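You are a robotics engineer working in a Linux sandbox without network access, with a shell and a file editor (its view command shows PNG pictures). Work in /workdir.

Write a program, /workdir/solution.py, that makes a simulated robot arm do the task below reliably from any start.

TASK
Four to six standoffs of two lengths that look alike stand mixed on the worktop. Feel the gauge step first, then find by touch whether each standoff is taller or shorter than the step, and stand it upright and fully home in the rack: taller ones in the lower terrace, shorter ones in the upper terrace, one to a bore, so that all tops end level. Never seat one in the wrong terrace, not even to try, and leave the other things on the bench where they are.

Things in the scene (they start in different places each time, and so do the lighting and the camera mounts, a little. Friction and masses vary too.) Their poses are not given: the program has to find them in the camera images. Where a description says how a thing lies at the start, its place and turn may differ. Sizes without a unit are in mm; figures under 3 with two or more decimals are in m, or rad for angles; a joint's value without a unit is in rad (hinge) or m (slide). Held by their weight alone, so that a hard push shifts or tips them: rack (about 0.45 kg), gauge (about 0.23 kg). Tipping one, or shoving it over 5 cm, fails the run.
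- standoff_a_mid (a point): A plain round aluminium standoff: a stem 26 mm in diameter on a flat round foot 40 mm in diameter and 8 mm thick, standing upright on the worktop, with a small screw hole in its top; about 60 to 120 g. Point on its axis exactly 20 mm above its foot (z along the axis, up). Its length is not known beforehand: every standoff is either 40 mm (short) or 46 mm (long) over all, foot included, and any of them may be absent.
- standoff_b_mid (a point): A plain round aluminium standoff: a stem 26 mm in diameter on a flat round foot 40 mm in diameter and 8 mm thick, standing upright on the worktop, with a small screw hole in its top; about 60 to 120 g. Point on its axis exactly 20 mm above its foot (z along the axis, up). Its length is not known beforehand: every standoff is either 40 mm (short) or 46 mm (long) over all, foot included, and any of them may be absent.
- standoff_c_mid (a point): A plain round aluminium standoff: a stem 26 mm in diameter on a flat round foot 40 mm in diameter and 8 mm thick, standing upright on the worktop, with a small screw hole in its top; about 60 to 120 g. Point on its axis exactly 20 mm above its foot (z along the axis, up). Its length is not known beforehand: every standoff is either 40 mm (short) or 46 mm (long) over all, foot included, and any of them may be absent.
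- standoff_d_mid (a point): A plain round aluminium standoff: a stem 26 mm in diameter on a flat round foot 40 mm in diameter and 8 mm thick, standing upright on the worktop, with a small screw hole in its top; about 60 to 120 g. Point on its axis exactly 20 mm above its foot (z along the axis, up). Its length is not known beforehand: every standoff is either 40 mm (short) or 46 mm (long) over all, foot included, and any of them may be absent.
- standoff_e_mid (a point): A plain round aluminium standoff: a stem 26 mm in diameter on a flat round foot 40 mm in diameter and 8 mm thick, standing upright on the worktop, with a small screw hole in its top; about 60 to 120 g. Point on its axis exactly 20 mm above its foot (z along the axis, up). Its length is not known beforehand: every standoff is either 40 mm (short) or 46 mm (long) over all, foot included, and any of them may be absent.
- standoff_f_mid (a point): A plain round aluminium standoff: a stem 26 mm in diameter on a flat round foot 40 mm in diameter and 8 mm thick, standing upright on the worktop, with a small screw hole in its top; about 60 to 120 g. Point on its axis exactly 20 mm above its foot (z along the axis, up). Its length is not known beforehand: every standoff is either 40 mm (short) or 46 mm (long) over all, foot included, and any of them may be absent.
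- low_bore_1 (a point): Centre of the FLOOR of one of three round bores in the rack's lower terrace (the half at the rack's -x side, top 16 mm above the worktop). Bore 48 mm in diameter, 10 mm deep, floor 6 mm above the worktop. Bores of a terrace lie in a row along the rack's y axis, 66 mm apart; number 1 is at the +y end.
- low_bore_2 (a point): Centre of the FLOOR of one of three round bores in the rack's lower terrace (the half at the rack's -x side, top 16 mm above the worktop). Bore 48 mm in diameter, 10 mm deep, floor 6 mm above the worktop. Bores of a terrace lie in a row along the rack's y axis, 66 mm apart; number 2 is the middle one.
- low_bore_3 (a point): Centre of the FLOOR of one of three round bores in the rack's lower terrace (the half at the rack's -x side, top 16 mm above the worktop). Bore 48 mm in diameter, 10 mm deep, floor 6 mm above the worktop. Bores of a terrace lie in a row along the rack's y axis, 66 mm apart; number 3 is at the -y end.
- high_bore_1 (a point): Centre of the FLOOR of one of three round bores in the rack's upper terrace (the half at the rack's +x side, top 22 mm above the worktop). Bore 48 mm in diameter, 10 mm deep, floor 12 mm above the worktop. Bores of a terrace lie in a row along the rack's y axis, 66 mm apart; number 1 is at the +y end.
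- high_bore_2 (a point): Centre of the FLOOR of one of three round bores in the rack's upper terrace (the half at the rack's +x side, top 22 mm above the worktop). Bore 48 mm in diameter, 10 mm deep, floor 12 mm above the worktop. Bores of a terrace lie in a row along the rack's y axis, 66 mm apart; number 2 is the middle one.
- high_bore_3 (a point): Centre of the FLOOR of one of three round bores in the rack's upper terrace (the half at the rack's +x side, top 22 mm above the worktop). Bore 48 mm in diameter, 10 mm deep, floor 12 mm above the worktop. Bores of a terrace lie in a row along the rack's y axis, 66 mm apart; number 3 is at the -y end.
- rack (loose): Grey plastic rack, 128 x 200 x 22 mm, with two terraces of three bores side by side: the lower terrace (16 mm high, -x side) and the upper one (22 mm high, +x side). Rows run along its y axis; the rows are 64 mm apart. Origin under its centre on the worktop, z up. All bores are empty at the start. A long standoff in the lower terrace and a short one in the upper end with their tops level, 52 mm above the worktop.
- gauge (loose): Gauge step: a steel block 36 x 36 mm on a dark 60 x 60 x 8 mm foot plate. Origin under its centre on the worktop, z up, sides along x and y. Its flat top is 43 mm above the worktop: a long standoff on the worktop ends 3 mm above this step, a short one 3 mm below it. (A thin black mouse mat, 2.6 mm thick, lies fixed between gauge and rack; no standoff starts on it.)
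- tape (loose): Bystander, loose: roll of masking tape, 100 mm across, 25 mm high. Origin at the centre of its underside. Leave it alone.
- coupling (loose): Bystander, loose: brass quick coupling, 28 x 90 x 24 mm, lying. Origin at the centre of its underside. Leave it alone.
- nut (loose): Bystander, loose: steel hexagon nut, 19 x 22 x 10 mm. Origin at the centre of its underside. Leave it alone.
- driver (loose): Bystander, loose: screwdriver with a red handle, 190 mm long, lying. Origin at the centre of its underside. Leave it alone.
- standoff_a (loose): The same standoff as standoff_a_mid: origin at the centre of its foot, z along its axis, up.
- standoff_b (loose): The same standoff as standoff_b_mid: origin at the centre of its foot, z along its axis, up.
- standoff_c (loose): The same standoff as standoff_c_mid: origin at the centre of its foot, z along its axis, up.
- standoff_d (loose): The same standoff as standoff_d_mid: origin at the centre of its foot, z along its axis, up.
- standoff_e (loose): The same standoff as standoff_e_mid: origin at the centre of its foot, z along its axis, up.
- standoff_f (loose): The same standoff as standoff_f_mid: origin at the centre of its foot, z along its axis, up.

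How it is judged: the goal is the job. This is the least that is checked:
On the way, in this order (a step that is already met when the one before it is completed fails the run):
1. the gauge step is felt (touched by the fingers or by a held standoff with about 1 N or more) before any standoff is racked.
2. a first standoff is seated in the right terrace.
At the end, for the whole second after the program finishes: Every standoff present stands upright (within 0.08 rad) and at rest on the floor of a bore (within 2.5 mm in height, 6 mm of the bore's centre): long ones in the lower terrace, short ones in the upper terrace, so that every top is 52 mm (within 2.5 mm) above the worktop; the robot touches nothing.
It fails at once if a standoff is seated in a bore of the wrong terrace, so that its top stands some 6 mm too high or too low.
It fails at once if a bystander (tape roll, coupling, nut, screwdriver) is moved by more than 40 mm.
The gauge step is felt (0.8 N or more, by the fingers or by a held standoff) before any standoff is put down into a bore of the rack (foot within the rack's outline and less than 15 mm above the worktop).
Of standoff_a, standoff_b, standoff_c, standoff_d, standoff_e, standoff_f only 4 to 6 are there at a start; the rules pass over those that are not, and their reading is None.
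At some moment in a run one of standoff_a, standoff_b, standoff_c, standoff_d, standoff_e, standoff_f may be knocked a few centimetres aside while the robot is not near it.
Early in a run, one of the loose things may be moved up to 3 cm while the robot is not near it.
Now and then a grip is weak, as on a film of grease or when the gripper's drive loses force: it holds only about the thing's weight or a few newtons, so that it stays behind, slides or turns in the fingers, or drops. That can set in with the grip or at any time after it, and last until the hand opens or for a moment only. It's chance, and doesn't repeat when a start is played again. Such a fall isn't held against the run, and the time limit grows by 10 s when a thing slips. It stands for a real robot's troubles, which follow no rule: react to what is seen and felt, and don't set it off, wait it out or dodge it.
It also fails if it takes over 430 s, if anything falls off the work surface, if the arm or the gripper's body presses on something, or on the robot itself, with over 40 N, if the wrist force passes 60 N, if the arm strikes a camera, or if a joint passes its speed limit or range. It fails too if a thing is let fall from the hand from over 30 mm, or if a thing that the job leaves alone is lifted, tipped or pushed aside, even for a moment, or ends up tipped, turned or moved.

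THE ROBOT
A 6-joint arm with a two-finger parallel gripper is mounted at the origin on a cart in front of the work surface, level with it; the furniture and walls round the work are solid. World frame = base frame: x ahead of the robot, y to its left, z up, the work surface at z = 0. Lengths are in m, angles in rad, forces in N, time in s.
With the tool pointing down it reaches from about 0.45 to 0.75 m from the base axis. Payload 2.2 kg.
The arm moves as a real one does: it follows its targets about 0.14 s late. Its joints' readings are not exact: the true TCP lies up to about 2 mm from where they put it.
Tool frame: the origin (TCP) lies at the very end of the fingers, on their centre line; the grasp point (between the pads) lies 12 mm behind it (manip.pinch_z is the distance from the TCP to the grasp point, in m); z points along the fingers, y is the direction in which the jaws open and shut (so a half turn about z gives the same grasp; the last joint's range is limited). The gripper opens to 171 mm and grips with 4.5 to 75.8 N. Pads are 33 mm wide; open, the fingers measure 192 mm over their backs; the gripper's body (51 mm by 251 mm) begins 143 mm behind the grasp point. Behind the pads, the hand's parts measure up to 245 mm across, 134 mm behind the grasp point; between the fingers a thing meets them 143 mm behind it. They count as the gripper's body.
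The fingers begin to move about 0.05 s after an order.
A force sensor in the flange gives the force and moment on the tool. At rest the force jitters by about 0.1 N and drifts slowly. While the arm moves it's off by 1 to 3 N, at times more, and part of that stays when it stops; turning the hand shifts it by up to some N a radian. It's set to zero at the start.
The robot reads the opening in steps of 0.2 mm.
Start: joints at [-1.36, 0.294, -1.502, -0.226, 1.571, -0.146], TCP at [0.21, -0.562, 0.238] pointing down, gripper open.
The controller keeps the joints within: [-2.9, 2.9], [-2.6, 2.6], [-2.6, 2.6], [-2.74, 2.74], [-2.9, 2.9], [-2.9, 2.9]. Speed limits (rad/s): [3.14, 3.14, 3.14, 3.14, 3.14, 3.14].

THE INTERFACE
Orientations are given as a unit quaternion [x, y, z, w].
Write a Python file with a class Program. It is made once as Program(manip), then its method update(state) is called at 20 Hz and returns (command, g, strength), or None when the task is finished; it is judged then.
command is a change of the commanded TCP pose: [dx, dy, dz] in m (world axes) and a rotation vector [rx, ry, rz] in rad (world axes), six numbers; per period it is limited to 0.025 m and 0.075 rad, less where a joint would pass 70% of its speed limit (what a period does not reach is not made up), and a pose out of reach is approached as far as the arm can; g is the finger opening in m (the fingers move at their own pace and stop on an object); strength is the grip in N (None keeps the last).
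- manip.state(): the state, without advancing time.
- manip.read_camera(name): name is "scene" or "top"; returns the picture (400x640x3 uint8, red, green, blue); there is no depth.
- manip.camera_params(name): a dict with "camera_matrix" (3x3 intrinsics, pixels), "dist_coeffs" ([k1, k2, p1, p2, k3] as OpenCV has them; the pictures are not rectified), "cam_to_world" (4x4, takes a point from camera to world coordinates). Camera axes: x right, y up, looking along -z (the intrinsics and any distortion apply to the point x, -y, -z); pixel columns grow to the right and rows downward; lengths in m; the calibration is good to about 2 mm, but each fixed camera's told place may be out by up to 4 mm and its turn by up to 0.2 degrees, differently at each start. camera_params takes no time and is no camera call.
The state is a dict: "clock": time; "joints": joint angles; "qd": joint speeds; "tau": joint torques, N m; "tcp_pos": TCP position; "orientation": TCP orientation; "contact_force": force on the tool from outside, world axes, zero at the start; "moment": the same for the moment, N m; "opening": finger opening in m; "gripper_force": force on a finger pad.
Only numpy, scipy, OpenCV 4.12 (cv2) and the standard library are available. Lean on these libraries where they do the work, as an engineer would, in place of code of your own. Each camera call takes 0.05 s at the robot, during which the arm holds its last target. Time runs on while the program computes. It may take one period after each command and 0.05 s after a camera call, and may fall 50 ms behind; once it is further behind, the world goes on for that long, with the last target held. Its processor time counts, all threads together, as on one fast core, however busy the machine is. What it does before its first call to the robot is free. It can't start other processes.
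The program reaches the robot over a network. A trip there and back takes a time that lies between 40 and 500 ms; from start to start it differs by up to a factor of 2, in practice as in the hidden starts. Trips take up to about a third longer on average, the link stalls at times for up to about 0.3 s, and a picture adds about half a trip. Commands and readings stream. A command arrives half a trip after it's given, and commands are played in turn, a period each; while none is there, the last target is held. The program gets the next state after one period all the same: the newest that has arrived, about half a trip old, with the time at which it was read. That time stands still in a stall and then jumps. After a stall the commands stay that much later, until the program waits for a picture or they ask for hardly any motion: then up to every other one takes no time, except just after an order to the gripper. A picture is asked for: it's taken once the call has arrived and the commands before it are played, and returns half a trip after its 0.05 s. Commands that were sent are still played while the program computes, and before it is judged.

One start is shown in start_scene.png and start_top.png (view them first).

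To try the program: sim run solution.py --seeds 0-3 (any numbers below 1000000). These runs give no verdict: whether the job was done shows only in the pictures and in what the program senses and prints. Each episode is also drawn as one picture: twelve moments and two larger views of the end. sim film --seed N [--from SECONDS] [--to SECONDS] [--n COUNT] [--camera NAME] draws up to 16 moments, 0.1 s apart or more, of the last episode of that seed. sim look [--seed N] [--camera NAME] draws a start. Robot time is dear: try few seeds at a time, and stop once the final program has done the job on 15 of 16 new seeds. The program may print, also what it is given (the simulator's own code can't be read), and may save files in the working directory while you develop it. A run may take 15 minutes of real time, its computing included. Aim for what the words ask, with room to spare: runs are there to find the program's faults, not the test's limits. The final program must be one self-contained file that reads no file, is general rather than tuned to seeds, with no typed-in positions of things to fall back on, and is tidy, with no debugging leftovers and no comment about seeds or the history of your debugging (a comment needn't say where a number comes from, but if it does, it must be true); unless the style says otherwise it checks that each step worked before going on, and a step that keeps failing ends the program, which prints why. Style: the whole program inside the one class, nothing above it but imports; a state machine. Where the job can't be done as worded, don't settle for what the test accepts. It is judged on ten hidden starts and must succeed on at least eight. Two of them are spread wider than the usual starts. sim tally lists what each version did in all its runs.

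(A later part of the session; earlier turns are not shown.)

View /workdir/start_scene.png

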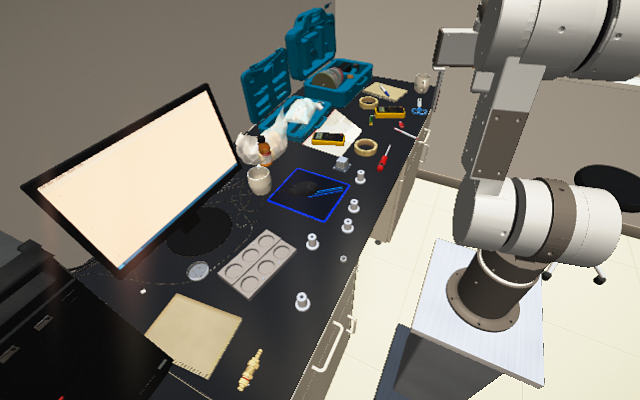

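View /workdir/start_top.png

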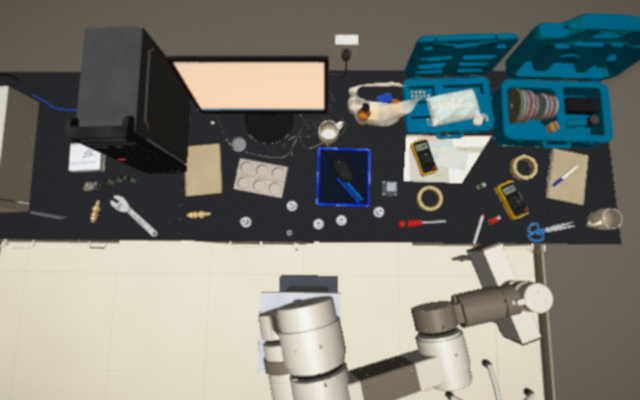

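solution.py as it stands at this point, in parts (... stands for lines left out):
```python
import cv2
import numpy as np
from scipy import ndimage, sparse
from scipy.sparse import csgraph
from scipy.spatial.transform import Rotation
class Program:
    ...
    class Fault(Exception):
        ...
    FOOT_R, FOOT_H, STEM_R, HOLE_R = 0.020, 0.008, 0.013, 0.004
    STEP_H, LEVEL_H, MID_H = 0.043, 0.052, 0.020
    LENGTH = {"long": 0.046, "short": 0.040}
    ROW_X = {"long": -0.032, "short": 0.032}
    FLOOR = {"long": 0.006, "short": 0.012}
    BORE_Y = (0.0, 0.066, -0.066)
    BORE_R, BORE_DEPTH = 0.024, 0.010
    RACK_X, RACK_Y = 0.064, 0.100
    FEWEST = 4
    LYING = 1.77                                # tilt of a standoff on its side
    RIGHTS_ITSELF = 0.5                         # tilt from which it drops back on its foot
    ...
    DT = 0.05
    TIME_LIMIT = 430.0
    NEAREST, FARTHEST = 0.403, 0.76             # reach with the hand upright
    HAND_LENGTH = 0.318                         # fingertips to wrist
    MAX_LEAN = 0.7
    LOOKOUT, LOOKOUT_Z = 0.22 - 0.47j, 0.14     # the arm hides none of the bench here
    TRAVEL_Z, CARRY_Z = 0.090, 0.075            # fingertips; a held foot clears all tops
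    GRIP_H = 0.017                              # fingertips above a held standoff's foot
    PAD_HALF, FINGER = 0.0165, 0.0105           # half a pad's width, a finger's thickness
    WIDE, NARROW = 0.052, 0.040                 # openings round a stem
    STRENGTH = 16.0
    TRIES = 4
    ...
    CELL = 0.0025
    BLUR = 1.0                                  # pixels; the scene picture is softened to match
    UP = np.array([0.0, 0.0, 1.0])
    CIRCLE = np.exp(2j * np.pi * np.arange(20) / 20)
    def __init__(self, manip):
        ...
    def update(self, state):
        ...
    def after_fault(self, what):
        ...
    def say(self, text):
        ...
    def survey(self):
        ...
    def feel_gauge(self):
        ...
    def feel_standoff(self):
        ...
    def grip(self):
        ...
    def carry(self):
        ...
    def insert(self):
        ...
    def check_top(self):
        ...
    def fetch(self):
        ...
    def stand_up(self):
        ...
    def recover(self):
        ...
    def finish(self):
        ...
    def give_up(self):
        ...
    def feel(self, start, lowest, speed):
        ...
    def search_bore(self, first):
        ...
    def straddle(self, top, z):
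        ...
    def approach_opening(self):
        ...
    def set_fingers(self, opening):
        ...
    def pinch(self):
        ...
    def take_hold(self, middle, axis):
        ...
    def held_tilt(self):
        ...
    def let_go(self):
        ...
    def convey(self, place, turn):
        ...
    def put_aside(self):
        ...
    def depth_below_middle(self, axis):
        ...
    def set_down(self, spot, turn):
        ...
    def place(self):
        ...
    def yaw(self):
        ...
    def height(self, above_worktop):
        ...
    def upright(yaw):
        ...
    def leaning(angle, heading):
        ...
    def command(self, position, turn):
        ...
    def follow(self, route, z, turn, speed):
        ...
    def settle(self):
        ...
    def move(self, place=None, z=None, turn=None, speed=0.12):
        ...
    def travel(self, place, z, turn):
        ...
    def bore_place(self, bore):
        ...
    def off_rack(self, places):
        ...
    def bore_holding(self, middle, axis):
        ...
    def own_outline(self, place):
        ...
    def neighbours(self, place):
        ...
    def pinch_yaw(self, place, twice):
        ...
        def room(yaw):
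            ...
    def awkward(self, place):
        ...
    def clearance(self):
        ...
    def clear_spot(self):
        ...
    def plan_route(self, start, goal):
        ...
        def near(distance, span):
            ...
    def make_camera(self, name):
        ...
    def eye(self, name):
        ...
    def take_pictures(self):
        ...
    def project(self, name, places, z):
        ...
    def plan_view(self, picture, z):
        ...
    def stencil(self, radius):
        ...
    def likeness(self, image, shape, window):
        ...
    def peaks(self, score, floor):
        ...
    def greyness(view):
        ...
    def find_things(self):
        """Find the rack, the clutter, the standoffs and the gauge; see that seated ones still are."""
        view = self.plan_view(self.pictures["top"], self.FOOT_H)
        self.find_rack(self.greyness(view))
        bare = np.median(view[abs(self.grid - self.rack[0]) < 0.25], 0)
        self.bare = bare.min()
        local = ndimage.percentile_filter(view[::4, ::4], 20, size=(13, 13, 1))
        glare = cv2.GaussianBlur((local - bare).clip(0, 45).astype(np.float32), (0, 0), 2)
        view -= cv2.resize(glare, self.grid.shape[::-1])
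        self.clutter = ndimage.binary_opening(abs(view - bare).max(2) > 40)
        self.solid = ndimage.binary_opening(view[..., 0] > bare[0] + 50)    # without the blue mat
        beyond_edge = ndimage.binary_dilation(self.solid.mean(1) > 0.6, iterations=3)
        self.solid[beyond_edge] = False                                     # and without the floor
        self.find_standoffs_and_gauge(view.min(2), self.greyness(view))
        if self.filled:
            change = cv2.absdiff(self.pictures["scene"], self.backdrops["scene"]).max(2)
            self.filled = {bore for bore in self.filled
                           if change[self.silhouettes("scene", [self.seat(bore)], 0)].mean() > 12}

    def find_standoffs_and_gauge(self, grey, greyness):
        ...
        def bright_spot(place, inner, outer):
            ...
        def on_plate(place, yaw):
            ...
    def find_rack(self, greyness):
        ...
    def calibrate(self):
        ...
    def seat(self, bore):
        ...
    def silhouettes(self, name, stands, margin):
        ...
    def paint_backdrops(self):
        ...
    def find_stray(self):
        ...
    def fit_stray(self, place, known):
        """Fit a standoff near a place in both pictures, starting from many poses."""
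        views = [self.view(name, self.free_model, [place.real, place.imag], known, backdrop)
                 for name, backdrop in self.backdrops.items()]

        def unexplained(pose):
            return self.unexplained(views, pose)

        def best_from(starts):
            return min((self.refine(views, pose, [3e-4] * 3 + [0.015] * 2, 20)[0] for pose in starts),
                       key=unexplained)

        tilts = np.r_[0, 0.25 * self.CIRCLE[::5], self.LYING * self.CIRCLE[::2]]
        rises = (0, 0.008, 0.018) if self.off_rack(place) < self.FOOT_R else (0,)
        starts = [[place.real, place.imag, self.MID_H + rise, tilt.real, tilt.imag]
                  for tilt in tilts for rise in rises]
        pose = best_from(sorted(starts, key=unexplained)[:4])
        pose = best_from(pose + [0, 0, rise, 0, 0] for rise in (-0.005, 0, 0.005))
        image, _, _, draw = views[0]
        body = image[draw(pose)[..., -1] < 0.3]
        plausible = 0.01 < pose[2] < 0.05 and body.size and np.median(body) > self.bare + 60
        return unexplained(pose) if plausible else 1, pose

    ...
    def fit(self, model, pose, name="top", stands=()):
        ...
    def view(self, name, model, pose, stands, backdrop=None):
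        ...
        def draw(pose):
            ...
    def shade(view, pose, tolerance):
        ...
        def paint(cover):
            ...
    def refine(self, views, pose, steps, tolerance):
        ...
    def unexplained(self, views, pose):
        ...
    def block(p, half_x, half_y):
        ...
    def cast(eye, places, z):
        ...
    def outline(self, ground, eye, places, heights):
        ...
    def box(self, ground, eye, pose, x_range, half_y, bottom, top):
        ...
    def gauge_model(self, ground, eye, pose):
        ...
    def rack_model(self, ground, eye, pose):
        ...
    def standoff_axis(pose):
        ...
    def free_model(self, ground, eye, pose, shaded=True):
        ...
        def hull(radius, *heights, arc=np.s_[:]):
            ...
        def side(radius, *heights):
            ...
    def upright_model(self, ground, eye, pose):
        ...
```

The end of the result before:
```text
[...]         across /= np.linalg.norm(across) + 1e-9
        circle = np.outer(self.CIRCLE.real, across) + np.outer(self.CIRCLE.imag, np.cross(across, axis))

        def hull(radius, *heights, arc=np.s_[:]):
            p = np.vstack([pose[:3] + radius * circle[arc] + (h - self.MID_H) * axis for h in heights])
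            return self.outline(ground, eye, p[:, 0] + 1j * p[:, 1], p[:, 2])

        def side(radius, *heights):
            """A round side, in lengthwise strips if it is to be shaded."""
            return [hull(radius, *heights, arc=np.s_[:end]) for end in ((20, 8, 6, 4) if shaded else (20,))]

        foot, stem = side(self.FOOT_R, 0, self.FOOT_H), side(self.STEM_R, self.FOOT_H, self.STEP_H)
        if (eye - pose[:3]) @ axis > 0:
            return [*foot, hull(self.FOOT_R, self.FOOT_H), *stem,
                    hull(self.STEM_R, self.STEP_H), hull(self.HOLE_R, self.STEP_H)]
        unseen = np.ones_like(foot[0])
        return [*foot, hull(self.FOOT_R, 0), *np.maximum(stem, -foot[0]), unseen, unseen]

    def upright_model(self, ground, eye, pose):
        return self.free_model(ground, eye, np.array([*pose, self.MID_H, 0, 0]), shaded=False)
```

```bash
cd /workdir && cp solution.py solution_v3.py && cat t5.py && cat t8.py && cat harness.py && sim tally | tail -40
```

```text
from t3 import *
d=load()[0]; ims=[]
for f,idx in [a.split(':') for a in sys.argv[1:]]:
    r=run(f); d=dict(d,**{n+'_p':r['params'][n] for n in r['params']}); p=P(M(d)); p.dbg=[]; print(f)
    for i,(t,pic,sh,fl) in enumerate(r['pics']):
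        p.pictures=pic; p.filled=set(fl)
        if i: 
            sh=r['pics'][min(i+1,len(r['pics'])-1)][2]
            for n in sh: p.cameras[n]['shift']=sh[n]
        p.find_things(); p.step_z=.043
        if i<=1: p.paint_backdrops()
        if str(i) in idx.split(','):
            t=time.process_time(); s=p.find_stray(); print(i,len(p.standoffs),s,'%.1f s'%(time.process_time()-t))
            if s is not None:
                a=s[1]; tl=np.arccos(a[2]); pose=np.r_[s[0],a[:2]/np.hypot(*a[:2])*tl]; row=[]
                for n in p.backdrops:
                    v=p.view(n,p.free_model,pose,[],p.backdrops[n])
                    row+=[cv2.resize(x.clip(0,255).astype(np.uint8),(200,200),interpolation=cv2.INTER_NEAREST) for x in (v[0],p.shade(v,pose,50)[1])]
                ims.append(np.hstack(row))
cv2.imwrite('pics/a.png',np.vstack(ims))
from t3 import *
from multiprocessing import Pool
D=load()
def one(i):
    d=D[i]; p=P(M(d)); p.dbg=[]; p.take_pictures(); t=time.process_time(); p.find_things(); t=time.process_time()-t
    acc=[r[2] for r in p.dbg if r[0]=='uprt' and any(abs(complex(*r[1])-q)<1e-6 for q in p.standoffs)]
    rej=[(round(float(r[2]),2),r[1].round(2).tolist()) for r in p.dbg if r[0]=='uprt' and r[2]<.33 and not any(abs(complex(*r[1])-q)<.02 for q in p.standoffs+[p.gauge[0]])]
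    print(i,len(p.standoffs),'%.1fs'%t,'max acc %.2f'%max(acc),'rack %.2f flip %.2f/%.2f yaw %.2f'%(p.dbg[0][2],p.dbg[1][2],p.dbg[2][2],p.rack[1]),'gauge',np.round(p.gauge[0],2),'%.2f'%min(r[2] for r in p.dbg if r[0]=='gaut'),'rmin %.3f'%min(map(abs,p.standoffs)),sum(map(p.awkward,p.standoffs)),rej)
    im=ortho(p.pictures['top'],d['top_p'],.008,.003,(.78,.3),(.55,-.55)).copy(); px=lambda c:(int((.55-c.imag)/.003),int((.78-c.real)/.003))
    for q in p.standoffs: cv2.circle(im,px(q),9,(0,255,0),1)
    cv2.circle(im,px(p.gauge[0]),13,(255,0,255),1)
    for y in p.BORE_Y: cv2.circle(im,px(p.bore_place(('long',y))),3,(255,0,0),-1)
    return im
ims=Pool(4).map(one,range(12,len(D)))
cv2.imwrite('pics/a.png',np.vstack([np.hstack(ims[i:i+4]) for i in range(0,len(ims),4)])[...,::-1])

import pickle as _pk, time as _tm, os as _os
_Base = Program
class Program(_Base):
    def __init__(s, m):
        super().__init__(m); s.log=[]; s.pics=[]; s.name='data/r_%d'%(_tm.time()*1000); print(s.name)
        s.fh=open(s.name+'.log','wb',buffering=0)
        _pk.dump(('params',{n:s.manip.camera_params(n) for n in s.cameras}),s.fh)
    def take_pictures(s):
        super().take_pictures(); _pk.dump(('pics',(s.now['clock'],dict(s.pictures),{n:c['shift'] for n,c in s.cameras.items()},set(s.filled))),s.fh)
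    def update(s, st):
        out = super().update(st)
        _pk.dump(('log',dict(st,cmd=s.position.copy(),state=s.state,g=s.opening,rack=s.rack)),s.fh)
        return out
version 1, grab.py: 12 runs, on seeds 0-11; peak wrist force 0 N, highest fall 0 mm, largest shift of a thing to be left alone 0 mm
version 2, exp1.py: 1 runs, on seeds 0; peak wrist force 16 N, highest fall 0 mm, largest shift of a thing to be left alone 0 mm
version 3, dev.py: 5 runs, on seeds 0-4; peak wrist force 16 N, highest fall 0 mm, largest shift of a thing to be left alone 26 mm
version 4, dev.py: 2 runs, on seeds 5-6; peak wrist force 61 N, highest fall 40 mm, largest shift of a thing to be left alone 0 mm
version 5, dev.py: 2 runs, on seeds 1,7; peak wrist force 21 N, highest fall 1 mm, largest shift of a thing to be left alone 26 mm
version 6, dev.py: 2 runs, on seeds 8-9; peak wrist force 29 N, highest fall 40 mm, largest shift of a thing to be left alone 0 mm
version 7, dev.py: 2 runs, on seeds 1-2; peak wrist force 18 N, highest fall 0 mm, largest shift of a thing to be left alone 26 mm
version 8, dev.py: 2 runs, on seeds 9-10; peak wrist force 20 N, highest fall 1 mm, largest shift of a thing to be left alone 0 mm
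version 9, grab.py: 20 runs, on seeds 100-119; peak wrist force 0 N, highest fall 0 mm, largest shift of a thing to be left alone 0 mm
version 10, dev.py: 4 runs, on seeds 5,9,11-12; peak wrist force 20 N, highest fall 39 mm, largest shift of a thing to be left alone 0 mm
The program as it stands hasn't run.
```

```bash
cd /workdir && python3 - <<'E'
s=open('solution.py').read()
def rep(a,b):
    global s
    assert s.count(a)==1,a
    s=s.replace(a,b)
rep("""        pose = best_from(pose + [0, 0, rise, 0, 0] for rise in (-0.005, 0, 0.005))
""","""        starts = [pose + [0, 0, rise, 0, 0] for rise in (-0.005, 0, 0.005)]
        tilt = complex(*pose[3:])
        if abs(tilt) > self.RIGHTS_ITSELF:              # it may lie end for end
            tilt *= -self.LYING / abs(tilt)
            middle = pose[:3] + 0.003 * self.standoff_axis(pose)
            starts += [[*middle[:2], self.MID_H + rise, tilt.real, tilt.imag] for rise in rises]
        pose = best_from(starts)
""")
rep("""        self.find_standoffs_and_gauge(view.min(2), self.greyness(view))
""","""        self.find_standoffs_and_gauge(view.min(2), self.greyness(view))
""")
open('solution.py','w').write(s)
E
cat t3.py | head -30; OMP_NUM_THREADS=1 python3 t5.py data/r_1799225433309:4,9 data/r_1799225434283:4,5,7,9 data/r_1799223805476.pkl:3,4
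```

```text
from lib import *; import time,sys
from solution import Program
np.set_printoptions(suppress=True,precision=4,linewidth=200)
class M:
    def __init__(s,d): s.d=d
    def camera_params(s,n): return s.d[n+'_p']
    def state(s): return s.d['state']
    def read_camera(s,n): return s.d[n][0]
class P(Program):
    def fit(s,model,pose,name='top',stands=()):
        r=super().fit(model,pose,name,stands); s.dbg.append((model.__name__[:3]+name[0],*r)); return r
if __name__=='__main__':
  for i,d in enumerate(load()):
    p=P(M(d)); p.dbg=[]; p.take_pictures()
    t=time.process_time(); p.find_things(); print('seed',i,'%.2f s'%(time.process_time()-t),len(p.standoffs),np.round(p.gauge,3),np.round(p.cameras['scene']['shift'],4),[p.awkward(q) for q in p.standoffs])
    print('    ',' '.join('%s:%.3f'%(r[0],r[2]) for r in p.dbg))
  for f in sorted(glob.glob('data/r_*.pkl')):
    r=pickle.load(open(f,'rb')); d=dict(d,**{n+'_p':r['params'][n] for n in r['params']}); p=P(M(d)); print(f)
    for t,pic,sh,fl in r['pics']:
        p.dbg=[]; p.pictures=pic; p.filled=set(fl); p.find_things()
        if not p.backdrops: p.paint_backdrops(); p.step_z=.043
        print('  ',len(p.standoffs),len(p.filled),len(fl),np.round(p.rack[0]*1e3,1),round(p.rack[1],4),[int(p.awkward(q)) for q in p.standoffs],' '.join('%s:%.3f'%(r[0],r[2]) for r in p.dbg))
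    # seated offsets seen by the scene camera alone
    known=[p.seat(b) for b in p.filled]
    rp,_=p.fit(p.rack_model,[p.rack[0].real,p.rack[0].imag,p.rack[1]],'scene',known); p.rack=(complex(*rp[:2]),rp[2])
    out=[]
    for b in p.filled:
        c=p.bore_place(b); z=p.FLOOR[b[0]]; p.STEP_H=p.LENGTH[b[0]]
        model=lambda g,e,q:p.free_model(g,e,np.array([*q,z+.02,0,0]))[2:]
        v=p.view('scene',model,[c.real,c.imag],[p.seat(o) for o in p.filled if o!=b])
data/r_1799225433309
4 4 (array([0.54  , 0.0836, 0.0305]), array([-0.6299,  0.7765,  0.0173])) 3.7 s
9 4 (array([0.6151, 0.0291, 0.0282]), array([-0.189 , -0.9773,  0.0952])) 3.2 s
data/r_1799225434283
4 4 (array([ 0.5658, -0.0066,  0.0292]), array([ 0.9805, -0.0878,  0.176 ])) 2.9 s
5 4 (array([ 0.5691, -0.0071,  0.0219]), array([ 0.9819, -0.0528,  0.1817])) 3.0 s
7 4 (array([ 0.5689, -0.0044,  0.0222]), array([0.9791, 0.0763, 0.1884])) 3.3 s
9 4 (array([ 0.5645, -0.0204,  0.0285]), array([ 0.2986, -0.929 ,  0.2188])) 9.3 s
data/r_1799223805476.pkl
3 3 (array([0.5584, 0.1229, 0.0191]), array([-0.0233, -0.9274, -0.3733])) 3.7 s
4 3 (array([0.5475, 0.122 , 0.0289]), array([ 0.0806, -0.9352, -0.3448])) 3.3 s
```

View /workdir/pics/a.png

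```bash
cd /workdir && cp solution.py /tmp/new.py && cp solution_v3.py solution.py && cp pics/a.png pics/b.png && OMP_NUM_THREADS=1 python3 t5.py data/r_1799225433309:4,9 data/r_1799225434283:4,5,7,9 data/r_1799223805476.pkl:3,4; cp /tmp/new.py solution.py
```

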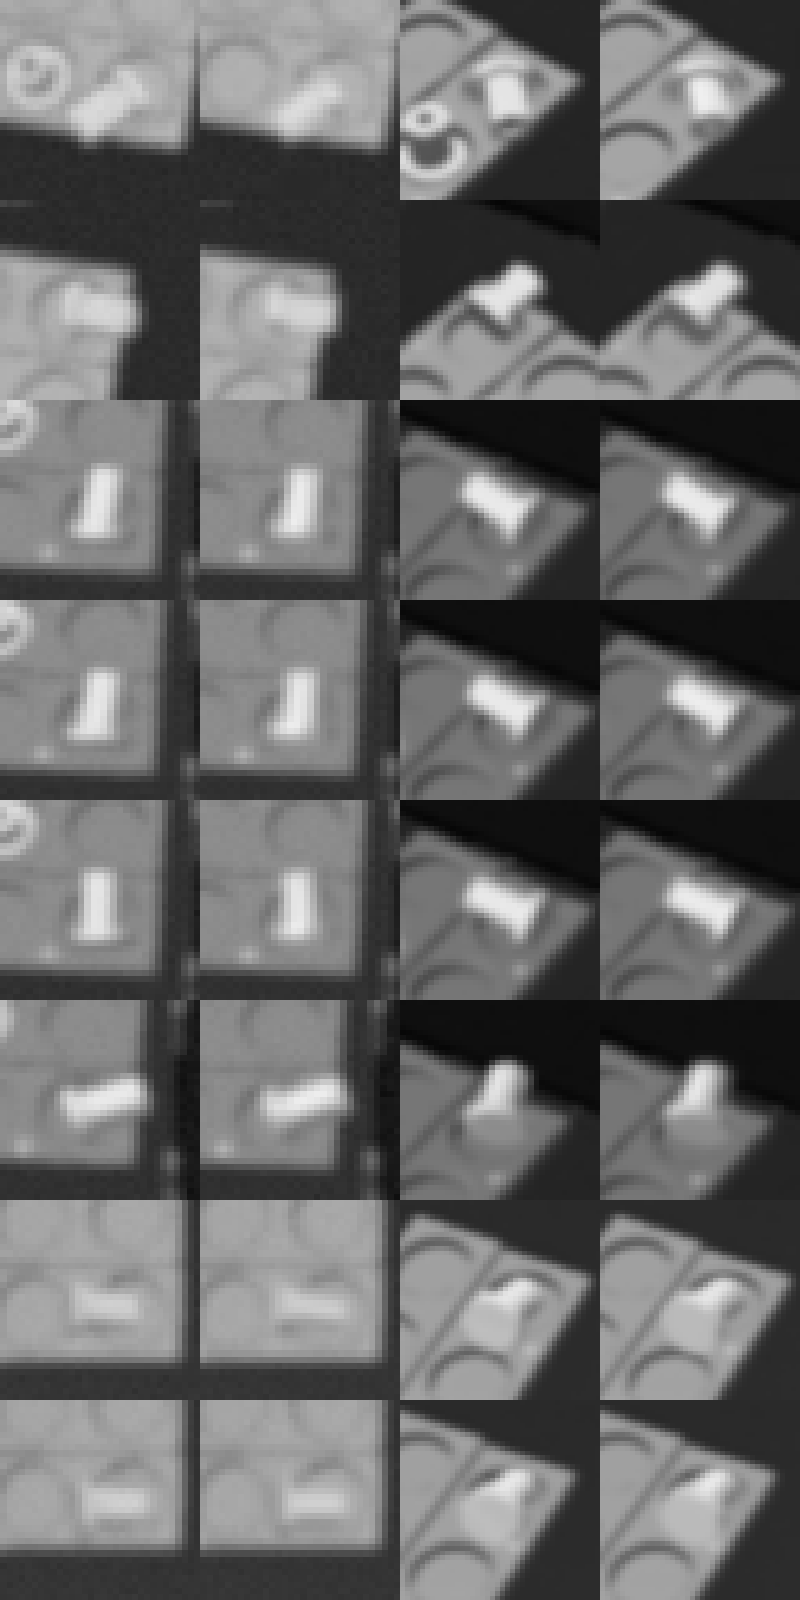

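```text
data/r_1799225433309
4 4 (array([0.54  , 0.0836, 0.0305]), array([-0.6299,  0.7765,  0.0173])) 2.8 s
9 4 (array([0.6164, 0.0314, 0.025 ]), array([0.1822, 0.9176, 0.3532])) 2.3 s
data/r_1799225434283
4 4 (array([ 0.5698, -0.0065,  0.0279]), array([-0.9731,  0.0978, -0.2084])) 2.3 s
5 4 (array([ 0.5691, -0.0071,  0.0219]), array([ 0.9819, -0.0528,  0.1817])) 2.2 s
7 4 (array([ 0.5689, -0.0044,  0.0222]), array([0.9791, 0.0763, 0.1884])) 2.4 s
9 4 (array([ 0.5645, -0.0204,  0.0285]), array([ 0.2986, -0.929 ,  0.2188])) 7.0 s
data/r_1799223805476.pkl
3 3 (array([0.5584, 0.1229, 0.0191]), array([-0.0233, -0.9274, -0.3733])) 2.5 s
4 3 (array([0.5475, 0.122 , 0.0289]), array([ 0.0806, -0.9352, -0.3448])) 2.0 s
```

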